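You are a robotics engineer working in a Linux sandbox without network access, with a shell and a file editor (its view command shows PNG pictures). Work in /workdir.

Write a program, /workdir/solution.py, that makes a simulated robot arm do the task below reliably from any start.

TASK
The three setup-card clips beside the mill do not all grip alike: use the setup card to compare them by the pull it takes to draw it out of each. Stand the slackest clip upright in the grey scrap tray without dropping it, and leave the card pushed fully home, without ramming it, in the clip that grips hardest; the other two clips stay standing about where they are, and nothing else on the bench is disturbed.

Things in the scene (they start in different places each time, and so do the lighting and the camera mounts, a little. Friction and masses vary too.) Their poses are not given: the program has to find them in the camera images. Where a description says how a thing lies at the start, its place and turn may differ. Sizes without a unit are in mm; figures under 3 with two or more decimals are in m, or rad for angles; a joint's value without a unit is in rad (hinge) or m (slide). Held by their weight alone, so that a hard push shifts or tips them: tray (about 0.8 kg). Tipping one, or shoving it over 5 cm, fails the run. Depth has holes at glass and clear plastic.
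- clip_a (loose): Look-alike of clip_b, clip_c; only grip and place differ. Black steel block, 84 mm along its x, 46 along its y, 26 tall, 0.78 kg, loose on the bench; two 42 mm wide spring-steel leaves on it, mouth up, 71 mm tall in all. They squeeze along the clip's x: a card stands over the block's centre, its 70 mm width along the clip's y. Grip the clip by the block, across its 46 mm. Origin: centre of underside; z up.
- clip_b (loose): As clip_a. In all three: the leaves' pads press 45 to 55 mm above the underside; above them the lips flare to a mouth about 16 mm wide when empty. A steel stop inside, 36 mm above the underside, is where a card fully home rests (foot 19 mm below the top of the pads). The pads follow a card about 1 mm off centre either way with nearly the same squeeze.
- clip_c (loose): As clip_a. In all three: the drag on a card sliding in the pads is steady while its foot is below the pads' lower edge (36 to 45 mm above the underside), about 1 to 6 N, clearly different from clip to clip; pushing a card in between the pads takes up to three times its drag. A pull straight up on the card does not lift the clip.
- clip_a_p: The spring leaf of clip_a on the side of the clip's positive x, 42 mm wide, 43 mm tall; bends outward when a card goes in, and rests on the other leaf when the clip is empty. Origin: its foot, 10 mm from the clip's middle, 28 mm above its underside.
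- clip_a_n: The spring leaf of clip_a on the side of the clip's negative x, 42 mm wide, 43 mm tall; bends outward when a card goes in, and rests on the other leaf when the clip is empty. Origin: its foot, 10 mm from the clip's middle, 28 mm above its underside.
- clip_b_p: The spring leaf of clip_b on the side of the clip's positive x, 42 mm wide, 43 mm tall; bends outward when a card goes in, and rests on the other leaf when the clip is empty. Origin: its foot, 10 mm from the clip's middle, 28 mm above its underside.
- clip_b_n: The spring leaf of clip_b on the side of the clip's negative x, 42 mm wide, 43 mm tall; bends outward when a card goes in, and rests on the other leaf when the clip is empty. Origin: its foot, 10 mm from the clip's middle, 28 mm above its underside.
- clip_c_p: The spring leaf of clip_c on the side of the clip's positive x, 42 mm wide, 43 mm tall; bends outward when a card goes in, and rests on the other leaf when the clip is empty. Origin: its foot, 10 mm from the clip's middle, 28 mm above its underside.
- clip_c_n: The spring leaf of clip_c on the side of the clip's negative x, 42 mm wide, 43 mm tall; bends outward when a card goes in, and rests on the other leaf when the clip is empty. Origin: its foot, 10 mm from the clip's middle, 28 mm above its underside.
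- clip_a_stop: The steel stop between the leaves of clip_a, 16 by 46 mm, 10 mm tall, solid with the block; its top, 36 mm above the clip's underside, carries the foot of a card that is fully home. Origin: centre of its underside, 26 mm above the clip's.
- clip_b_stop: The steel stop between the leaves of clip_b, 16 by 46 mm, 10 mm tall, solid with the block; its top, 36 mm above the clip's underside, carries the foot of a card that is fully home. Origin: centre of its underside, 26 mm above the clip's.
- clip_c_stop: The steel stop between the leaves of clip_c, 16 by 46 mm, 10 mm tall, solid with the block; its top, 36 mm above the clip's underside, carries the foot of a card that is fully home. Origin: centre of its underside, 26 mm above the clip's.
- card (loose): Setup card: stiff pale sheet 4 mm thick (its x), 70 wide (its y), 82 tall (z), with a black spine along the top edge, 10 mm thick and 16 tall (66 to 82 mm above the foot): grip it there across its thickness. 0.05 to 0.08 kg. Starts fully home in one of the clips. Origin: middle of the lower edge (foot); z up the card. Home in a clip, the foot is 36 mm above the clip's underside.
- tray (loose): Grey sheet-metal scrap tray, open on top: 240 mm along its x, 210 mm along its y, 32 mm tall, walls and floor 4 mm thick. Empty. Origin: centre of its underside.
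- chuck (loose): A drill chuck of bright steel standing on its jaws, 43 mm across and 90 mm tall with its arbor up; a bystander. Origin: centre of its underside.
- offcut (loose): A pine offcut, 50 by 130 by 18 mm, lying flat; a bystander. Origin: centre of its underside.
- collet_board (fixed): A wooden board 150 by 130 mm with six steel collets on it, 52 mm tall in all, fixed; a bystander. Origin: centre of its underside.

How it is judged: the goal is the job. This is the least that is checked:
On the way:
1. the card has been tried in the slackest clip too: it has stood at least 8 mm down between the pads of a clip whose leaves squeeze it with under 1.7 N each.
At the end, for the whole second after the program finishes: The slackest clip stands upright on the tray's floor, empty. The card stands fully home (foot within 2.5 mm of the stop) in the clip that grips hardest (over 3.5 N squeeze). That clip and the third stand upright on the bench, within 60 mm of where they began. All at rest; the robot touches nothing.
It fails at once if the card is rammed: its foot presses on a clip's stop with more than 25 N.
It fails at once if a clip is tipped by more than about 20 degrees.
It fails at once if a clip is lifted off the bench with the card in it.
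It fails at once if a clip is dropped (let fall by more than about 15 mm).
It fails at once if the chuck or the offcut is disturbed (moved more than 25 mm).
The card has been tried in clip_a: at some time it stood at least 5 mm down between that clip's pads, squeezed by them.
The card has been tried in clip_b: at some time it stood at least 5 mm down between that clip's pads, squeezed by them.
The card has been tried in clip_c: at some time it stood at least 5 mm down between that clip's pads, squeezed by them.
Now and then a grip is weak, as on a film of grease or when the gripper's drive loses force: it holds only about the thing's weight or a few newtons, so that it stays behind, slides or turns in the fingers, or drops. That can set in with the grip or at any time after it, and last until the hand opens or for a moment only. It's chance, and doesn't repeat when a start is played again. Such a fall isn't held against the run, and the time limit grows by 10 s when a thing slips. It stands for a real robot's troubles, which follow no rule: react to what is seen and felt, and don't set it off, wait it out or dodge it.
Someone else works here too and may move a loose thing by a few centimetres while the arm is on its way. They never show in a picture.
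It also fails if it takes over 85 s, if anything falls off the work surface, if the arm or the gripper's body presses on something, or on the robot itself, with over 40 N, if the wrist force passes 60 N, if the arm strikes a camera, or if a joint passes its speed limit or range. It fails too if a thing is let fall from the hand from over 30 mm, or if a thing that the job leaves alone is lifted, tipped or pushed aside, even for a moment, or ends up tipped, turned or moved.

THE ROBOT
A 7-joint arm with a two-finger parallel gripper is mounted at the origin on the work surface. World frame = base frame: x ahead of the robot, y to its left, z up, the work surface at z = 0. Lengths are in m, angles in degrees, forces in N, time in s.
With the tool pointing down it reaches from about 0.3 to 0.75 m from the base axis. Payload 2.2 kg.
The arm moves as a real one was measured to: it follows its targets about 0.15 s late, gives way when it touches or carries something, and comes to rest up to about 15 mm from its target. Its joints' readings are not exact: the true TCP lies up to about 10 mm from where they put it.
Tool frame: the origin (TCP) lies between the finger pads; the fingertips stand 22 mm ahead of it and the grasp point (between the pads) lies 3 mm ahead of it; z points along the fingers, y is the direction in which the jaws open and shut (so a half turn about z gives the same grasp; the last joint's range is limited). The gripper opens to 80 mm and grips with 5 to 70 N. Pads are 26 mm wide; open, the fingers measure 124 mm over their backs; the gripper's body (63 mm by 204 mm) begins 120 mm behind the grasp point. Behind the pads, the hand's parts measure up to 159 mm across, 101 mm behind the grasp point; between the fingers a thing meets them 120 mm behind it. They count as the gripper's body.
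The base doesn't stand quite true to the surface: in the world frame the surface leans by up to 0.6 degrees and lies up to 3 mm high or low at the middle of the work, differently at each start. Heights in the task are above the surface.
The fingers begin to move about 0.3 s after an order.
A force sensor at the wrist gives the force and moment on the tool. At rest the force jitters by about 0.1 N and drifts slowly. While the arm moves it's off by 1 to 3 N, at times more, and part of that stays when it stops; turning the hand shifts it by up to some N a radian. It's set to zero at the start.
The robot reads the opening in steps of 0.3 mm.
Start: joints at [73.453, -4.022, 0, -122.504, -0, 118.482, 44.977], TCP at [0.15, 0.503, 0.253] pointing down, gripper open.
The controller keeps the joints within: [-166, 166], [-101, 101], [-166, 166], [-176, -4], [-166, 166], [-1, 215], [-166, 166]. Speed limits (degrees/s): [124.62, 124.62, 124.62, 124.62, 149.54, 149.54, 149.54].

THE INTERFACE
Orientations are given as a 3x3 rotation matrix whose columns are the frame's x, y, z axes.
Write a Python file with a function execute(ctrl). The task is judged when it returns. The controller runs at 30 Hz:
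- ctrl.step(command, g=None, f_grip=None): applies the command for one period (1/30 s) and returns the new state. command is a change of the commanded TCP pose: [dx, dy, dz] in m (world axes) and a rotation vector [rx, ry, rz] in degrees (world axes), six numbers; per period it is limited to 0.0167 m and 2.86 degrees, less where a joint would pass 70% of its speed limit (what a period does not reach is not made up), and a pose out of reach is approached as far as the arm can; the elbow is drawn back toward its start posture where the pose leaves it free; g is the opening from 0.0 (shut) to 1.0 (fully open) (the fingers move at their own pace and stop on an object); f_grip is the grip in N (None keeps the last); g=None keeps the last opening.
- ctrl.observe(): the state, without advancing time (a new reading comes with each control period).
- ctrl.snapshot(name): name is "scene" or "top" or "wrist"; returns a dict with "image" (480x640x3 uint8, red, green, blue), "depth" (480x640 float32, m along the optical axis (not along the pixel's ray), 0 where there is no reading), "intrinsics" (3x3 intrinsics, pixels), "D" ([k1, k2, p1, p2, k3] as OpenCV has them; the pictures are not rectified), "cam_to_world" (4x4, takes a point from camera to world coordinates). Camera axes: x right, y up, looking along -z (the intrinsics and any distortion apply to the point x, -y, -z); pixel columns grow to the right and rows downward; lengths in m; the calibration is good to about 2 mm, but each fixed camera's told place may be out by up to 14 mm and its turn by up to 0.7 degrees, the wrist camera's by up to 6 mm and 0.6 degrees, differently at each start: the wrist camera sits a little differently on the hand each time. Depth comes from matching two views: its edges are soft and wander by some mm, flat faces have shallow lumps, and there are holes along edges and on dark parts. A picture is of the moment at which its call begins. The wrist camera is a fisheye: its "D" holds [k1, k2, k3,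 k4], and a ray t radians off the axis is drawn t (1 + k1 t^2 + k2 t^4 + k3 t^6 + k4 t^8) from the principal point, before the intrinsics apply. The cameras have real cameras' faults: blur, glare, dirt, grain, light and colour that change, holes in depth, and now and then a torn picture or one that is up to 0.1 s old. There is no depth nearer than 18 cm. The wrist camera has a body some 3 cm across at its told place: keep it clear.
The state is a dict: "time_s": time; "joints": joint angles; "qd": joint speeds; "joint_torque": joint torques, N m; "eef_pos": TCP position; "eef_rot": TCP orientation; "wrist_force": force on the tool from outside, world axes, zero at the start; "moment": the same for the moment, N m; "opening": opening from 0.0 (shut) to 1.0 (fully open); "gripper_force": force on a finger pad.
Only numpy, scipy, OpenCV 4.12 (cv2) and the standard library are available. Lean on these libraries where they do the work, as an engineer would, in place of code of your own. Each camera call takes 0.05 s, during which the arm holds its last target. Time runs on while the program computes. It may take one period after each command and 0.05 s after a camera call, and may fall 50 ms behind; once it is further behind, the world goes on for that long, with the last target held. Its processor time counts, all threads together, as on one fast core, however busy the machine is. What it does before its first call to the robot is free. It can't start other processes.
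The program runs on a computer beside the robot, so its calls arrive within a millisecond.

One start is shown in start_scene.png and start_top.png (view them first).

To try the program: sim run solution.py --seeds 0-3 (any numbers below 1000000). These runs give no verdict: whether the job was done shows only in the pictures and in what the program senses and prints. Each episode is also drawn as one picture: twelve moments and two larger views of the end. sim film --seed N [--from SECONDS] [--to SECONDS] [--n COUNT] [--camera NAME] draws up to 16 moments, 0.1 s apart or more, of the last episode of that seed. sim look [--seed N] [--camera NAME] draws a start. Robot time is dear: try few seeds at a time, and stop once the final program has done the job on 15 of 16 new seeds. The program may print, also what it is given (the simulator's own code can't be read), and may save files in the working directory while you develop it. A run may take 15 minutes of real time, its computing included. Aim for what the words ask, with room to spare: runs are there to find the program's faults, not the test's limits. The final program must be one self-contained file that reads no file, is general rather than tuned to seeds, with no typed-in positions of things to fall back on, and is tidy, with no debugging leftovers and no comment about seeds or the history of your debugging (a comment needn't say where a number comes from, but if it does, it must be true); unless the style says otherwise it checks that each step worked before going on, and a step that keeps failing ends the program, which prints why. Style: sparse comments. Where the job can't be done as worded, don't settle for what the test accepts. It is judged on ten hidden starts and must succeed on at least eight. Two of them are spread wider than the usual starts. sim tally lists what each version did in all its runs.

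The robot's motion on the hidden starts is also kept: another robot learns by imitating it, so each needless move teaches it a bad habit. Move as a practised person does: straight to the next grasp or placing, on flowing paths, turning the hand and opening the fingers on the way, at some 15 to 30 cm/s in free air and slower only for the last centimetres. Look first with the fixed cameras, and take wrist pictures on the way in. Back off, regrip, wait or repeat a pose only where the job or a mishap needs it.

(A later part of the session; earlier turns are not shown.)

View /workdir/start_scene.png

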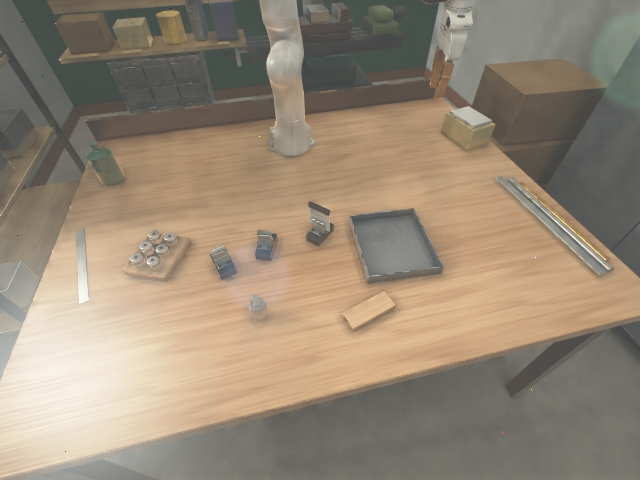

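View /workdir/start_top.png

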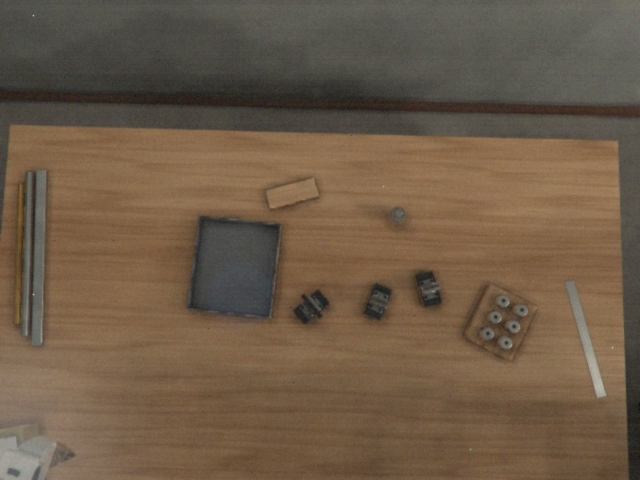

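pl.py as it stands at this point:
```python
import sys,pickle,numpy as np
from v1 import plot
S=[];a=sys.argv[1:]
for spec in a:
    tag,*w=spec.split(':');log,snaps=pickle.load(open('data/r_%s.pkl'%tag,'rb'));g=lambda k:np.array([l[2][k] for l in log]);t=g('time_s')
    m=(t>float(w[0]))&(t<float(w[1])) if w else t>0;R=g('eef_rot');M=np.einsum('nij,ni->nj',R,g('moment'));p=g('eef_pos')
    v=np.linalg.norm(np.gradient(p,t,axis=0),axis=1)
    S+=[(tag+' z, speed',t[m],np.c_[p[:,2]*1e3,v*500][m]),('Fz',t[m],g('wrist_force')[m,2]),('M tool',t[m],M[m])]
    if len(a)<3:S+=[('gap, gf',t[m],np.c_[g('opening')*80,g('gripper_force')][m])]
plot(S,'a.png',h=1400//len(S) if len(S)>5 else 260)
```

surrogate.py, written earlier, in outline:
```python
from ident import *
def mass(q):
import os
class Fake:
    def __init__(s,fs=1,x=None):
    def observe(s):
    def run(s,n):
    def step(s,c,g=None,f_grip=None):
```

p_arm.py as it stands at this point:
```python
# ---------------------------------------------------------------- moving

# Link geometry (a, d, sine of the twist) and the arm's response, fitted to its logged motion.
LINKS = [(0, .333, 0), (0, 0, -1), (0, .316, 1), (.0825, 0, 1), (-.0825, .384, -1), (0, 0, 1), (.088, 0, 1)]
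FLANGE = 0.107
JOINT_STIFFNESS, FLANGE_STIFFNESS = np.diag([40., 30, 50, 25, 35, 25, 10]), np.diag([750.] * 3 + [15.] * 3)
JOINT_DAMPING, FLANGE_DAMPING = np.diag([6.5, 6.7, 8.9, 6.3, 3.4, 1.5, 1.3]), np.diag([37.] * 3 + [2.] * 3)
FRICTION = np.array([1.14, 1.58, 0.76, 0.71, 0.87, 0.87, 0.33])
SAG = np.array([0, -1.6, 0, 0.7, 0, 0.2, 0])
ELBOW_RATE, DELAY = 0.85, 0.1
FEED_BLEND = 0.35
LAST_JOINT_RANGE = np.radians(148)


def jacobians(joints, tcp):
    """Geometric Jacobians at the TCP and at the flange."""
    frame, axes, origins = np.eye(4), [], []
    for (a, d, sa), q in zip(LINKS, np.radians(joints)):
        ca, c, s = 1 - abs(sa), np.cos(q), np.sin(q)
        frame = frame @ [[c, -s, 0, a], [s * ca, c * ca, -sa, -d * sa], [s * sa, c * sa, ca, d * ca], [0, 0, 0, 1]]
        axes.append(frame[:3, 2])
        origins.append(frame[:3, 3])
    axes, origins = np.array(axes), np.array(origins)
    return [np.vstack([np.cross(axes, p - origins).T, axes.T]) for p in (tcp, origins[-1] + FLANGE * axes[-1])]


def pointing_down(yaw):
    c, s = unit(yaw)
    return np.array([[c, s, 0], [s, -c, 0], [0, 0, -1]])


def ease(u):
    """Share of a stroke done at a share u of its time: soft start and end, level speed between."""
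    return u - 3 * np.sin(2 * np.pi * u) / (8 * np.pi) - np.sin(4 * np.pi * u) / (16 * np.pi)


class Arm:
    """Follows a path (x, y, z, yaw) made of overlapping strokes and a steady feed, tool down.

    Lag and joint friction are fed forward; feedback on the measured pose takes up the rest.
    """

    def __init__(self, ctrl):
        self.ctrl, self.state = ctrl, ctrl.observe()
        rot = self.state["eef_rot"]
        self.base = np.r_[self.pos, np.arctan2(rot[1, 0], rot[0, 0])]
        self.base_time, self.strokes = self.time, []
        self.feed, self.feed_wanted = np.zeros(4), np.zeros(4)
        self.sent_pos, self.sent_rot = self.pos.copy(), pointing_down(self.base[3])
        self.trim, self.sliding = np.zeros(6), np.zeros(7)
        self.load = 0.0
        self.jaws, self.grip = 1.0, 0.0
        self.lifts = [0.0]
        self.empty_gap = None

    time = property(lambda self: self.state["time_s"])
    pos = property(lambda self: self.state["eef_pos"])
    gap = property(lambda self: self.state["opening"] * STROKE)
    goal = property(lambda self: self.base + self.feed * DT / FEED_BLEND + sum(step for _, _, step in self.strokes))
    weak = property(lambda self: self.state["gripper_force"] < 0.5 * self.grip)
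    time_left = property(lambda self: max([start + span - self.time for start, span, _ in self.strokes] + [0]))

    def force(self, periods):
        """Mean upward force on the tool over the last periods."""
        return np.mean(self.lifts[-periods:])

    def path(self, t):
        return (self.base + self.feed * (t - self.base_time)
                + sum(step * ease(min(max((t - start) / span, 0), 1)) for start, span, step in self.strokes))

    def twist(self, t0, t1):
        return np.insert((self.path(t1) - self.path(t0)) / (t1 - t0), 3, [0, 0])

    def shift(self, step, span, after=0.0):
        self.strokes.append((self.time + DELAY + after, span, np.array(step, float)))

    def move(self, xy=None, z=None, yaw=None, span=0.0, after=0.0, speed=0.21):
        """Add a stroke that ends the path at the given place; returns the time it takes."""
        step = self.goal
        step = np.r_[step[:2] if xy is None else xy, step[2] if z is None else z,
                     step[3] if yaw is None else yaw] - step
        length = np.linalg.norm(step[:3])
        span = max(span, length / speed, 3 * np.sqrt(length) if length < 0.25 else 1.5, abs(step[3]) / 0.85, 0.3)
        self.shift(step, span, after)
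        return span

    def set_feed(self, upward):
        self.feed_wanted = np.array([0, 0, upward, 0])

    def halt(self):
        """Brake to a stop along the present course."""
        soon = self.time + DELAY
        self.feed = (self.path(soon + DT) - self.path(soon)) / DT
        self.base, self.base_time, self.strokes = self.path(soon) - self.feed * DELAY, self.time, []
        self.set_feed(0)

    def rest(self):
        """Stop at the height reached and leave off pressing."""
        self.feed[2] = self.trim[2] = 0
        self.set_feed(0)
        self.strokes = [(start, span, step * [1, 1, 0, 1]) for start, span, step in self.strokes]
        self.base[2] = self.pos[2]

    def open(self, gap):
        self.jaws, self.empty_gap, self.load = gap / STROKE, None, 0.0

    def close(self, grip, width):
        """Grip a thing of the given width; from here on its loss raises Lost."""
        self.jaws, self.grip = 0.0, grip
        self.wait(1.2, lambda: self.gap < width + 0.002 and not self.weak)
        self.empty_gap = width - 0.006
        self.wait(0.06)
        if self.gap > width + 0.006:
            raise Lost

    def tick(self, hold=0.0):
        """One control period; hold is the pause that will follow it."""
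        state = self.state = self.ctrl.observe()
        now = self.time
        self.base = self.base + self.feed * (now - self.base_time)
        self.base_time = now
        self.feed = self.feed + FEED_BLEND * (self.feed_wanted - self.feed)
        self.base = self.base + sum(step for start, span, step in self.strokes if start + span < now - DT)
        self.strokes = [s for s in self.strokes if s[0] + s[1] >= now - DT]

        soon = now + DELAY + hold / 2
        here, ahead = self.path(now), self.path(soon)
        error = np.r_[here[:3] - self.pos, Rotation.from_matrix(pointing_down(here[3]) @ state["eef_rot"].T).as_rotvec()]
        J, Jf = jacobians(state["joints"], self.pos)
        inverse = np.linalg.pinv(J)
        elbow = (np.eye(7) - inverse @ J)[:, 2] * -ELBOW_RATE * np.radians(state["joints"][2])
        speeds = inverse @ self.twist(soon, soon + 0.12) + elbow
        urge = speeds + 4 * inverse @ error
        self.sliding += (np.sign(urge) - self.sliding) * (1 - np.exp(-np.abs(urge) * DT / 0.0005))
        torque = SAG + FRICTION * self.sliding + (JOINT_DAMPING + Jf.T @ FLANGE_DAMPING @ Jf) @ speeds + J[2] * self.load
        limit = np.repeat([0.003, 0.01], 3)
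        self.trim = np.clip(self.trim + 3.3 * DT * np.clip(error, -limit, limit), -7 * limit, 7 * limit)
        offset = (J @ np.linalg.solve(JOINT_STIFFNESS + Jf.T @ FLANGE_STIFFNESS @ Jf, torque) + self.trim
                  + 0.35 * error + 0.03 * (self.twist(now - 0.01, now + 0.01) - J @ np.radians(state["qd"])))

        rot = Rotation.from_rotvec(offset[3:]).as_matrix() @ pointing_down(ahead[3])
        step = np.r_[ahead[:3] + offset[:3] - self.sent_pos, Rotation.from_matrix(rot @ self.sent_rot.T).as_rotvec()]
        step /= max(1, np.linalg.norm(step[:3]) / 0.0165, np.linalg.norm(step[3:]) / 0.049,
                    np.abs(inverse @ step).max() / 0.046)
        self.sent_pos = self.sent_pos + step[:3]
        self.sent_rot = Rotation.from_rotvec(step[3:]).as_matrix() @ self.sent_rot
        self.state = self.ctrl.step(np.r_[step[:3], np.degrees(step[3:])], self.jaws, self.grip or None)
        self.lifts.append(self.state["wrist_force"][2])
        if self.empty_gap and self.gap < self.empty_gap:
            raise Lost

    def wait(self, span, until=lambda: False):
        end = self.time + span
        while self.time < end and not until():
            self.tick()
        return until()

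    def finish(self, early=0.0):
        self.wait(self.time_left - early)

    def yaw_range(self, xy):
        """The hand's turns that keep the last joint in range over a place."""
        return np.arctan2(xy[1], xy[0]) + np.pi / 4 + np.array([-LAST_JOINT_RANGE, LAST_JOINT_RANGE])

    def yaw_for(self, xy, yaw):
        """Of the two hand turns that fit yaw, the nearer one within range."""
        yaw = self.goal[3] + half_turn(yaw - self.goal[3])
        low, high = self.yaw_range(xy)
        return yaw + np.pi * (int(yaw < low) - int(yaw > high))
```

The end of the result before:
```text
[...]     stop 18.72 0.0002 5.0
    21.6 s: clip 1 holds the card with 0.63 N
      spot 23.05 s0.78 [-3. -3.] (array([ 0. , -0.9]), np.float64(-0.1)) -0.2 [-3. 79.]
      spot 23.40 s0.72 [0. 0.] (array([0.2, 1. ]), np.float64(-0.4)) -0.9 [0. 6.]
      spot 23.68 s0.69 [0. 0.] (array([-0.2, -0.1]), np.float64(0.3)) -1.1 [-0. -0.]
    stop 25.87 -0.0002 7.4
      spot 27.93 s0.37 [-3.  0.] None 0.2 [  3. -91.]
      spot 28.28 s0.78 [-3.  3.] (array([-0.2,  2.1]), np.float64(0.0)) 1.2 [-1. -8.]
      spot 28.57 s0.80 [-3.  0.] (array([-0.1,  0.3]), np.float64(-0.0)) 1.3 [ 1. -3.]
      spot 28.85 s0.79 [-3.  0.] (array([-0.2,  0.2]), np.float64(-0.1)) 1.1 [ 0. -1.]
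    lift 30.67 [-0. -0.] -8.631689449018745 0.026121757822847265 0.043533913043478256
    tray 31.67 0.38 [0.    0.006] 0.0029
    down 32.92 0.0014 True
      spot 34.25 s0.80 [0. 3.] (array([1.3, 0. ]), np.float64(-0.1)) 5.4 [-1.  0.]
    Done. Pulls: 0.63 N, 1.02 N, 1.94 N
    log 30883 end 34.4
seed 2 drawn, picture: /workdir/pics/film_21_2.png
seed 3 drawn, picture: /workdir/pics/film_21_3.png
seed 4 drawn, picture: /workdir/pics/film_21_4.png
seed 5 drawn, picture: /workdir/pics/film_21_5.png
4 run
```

```bash
cd /workdir; python3 pl.py 73884 06012
```

View /workdir/a.png

View /workdir/pics/film_21_4.png

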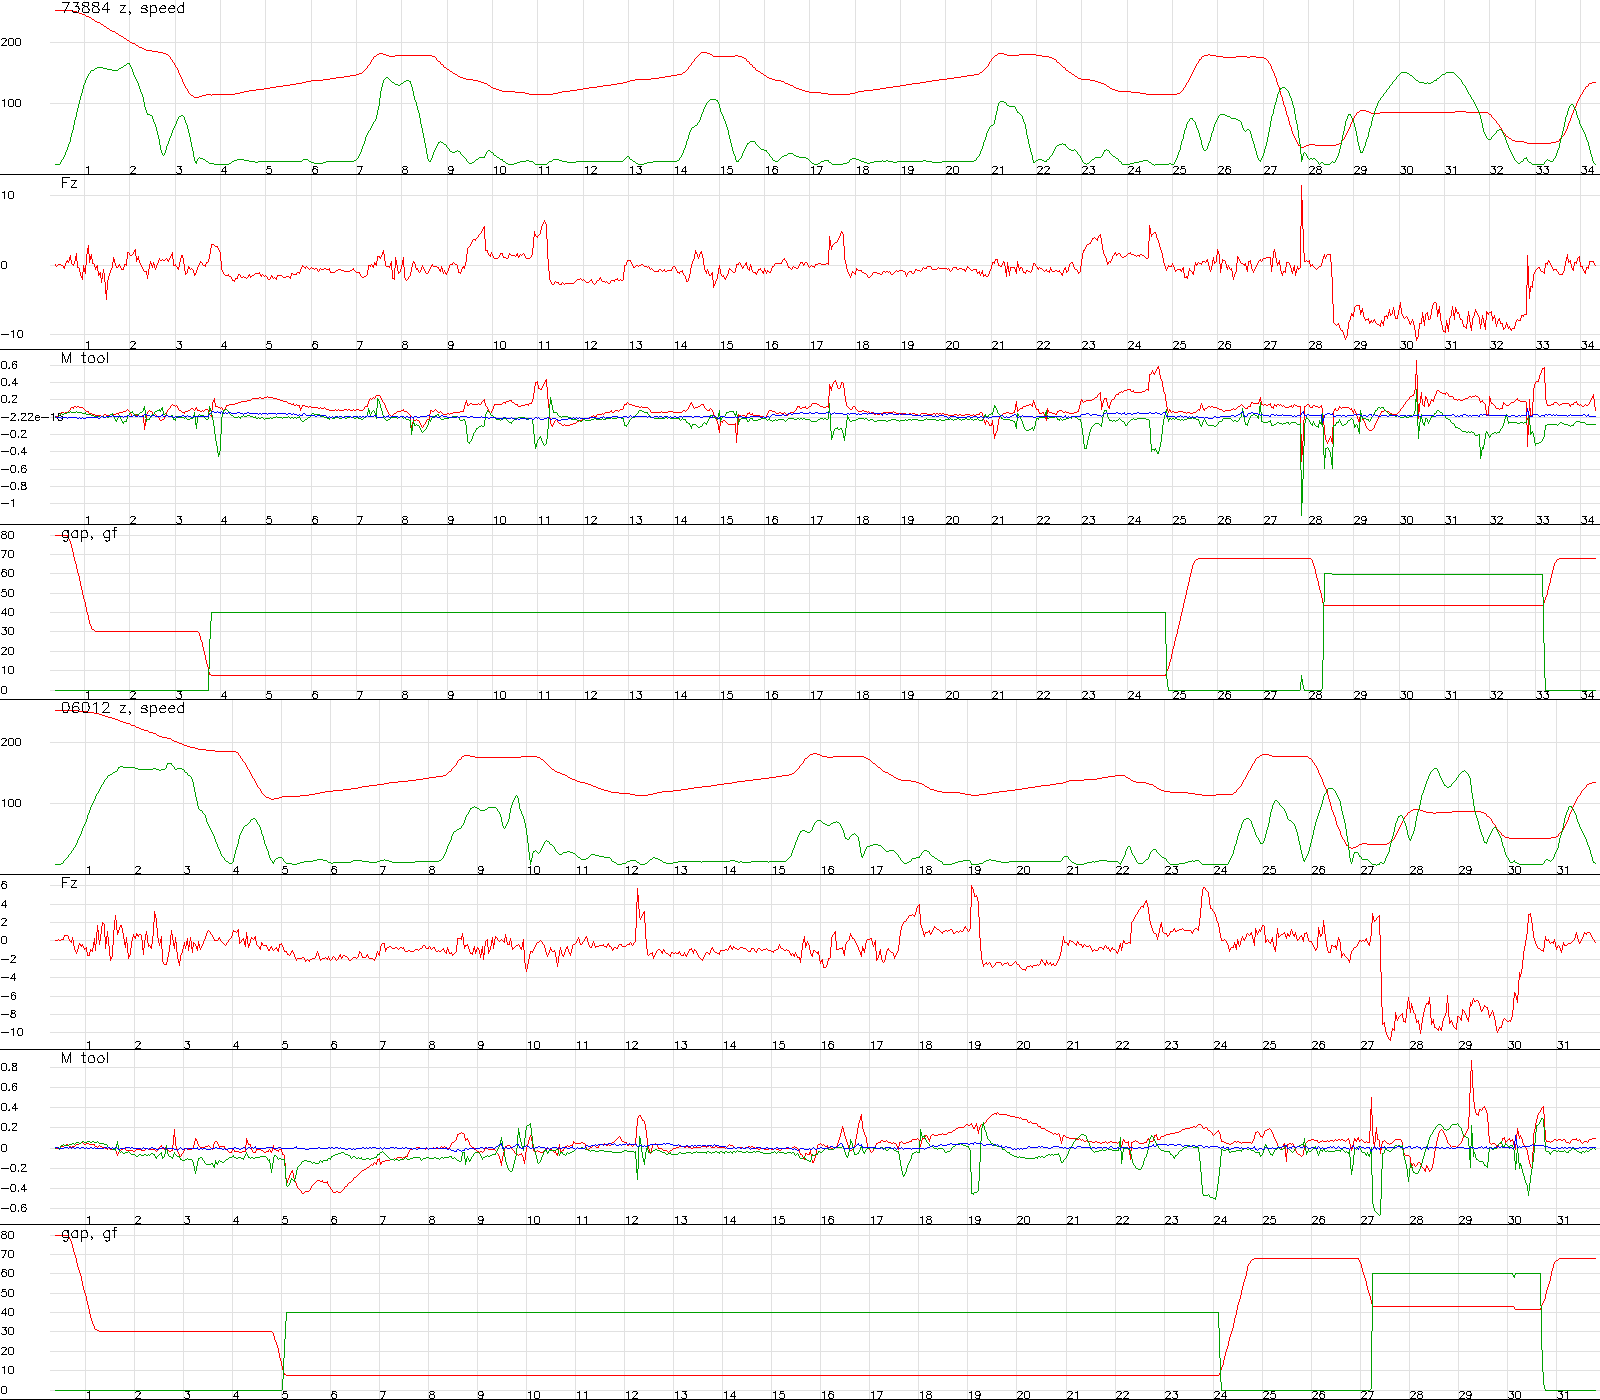

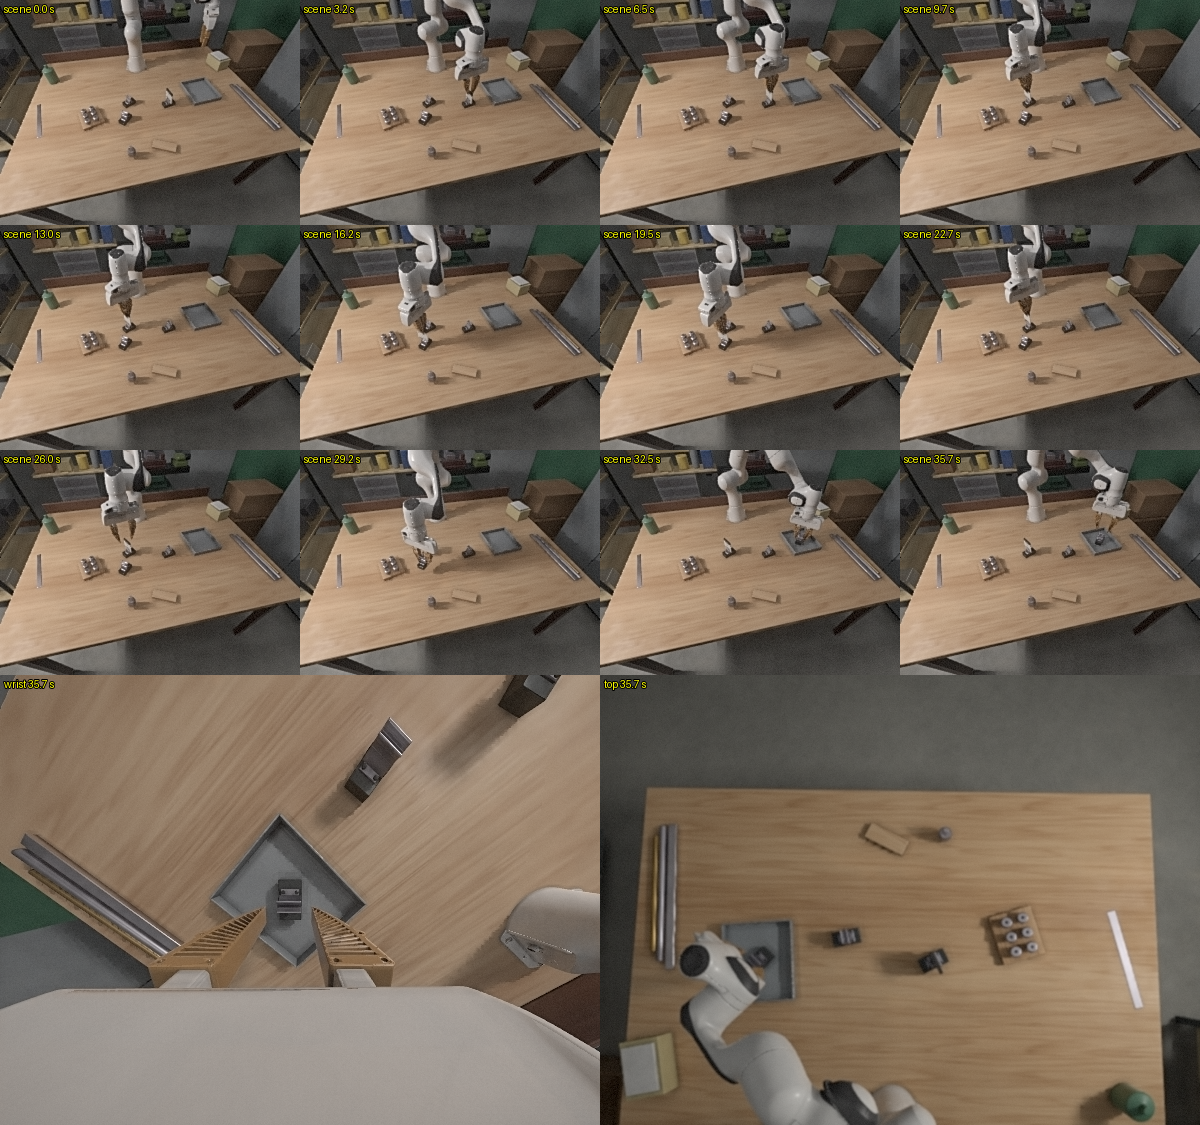

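```bash
cd /workdir; sim film --seed 3 --from 27 --to 31.5 --n 12 --camera wrist; python3 pl.py 06012:26:32
cat p_head.py p_arm.py > armt.py; sed -i 's/self.twist(soon, soon + 0.12)/self.twist(soon, soon + P["lead"])/; s/ + J\[2\] \* self.load/ + J[2] * self.load + J[:3].T @ (self.twist(soon, soon + .05)-self.twist(soon-.05, soon))[:3]*20*P["m"]/; s/self.time + DELAY + after/self.time + DELAY + P["w"] + after/' armt.py; echo 'P=dict(lead=.12,m=0,w=0)' >> armt.py
cat > tune3.py <<'E'
import armt,numpy as np,sys
from surrogate import Fake
from multiprocessing import Pool
def ev(kw):
    armt.P.update(kw);f=Fake();f.step0=f.step;L=[]
    a=armt.Arm(f)
    def st(c,g,ff):
        s=f.step0(c);L.append(np.r_[s['time_s'],s['eef_pos']-a.path(s['time_s'])[:3],s['eef_pos'][2]]);return s
    f.step=st;o=[]
    for xy in ([.55,-.1],[.42,.1],[.6,.2]):
        a.move(xy,.175);a.finish(.3);a.move(z=.069,span=.7);a.wait(.25);a.tick(.05);f.snapshot('w');a.move(z=.03,span=.8);n=len(L);a.finish();a.wait(.5);o.append((.03-np.array(L)[n:,4].min())*1e3)
        a.move(z=.175);a.finish(.4)
    L=np.array(L);return kw,np.round(o,1),(L[:,1:4].std(0)*1e3).round(2),(np.abs(L[:,1:4]).max(0)*1e3).round(1)
for r in Pool(4).map(ev,[dict(lead=l,m=m,w=w) for l,m in ((.12,0),(.06,3),(.03,5),(.03,3),(.06,5),(.03,7),(.12,2)) for w in (0,)]+[dict(lead=.12,m=0,w=.07)]):print(*r)
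E
OMP_NUM_THREADS=1 python3 tune3.py; ls pics
```

View /workdir/a.png

```text
picture: /workdir/pics/part_0_3.png
{'lead': 0.12, 'm': 0, 'w': 0} [2.4 3.1 2.2] [0.58 0.75 1.39] [2.1 2.  4.1]
{'lead': 0.06, 'm': 3, 'w': 0} [1.5 2.4 0.9] [0.64 0.73 1.18] [2.1 2.  3.3]
{'lead': 0.03, 'm': 5, 'w': 0} [0.8 2.  0.1] [0.89 0.87 1.09] [2.9 2.5 3.5]
{'lead': 0.03, 'm': 3, 'w': 0} [2.1 3.  1.1] [0.63 0.67 1.49] [2.1 1.8 4.1]
{'lead': 0.06, 'm': 5, 'w': 0} [0.3 1.5 0.2] [0.99 0.99 0.95] [3.6 3.1 3.4]
{'lead': 0.03, 'm': 7, 'w': 0} [0.3 1.1 0.3] [1.29 1.21 1.09] [4.6 4.  3.9]
{'lead': 0.12, 'm': 2, 'w': 0} [1.2 2.2 1.2] [0.71 0.83 0.98] [2.5 2.2 2.9]
{'lead': 0.12, 'm': 0, 'w': 0.07} [2.4 3.3 2.5] [0.56 0.71 1.38] [2.  2.1 4.1]
film_11_2.png
film_11_3.png
film_15_0.png
film_15_1.png
film_15_2.png
film_15_3.png
film_17_4.png
film_17_5.png
film_21_2.png
film_21_3.png
film_21_4.png
film_21_5.png
film_9_0.png
film_9_1.png
film_9_2.png
part_0_3.png
```

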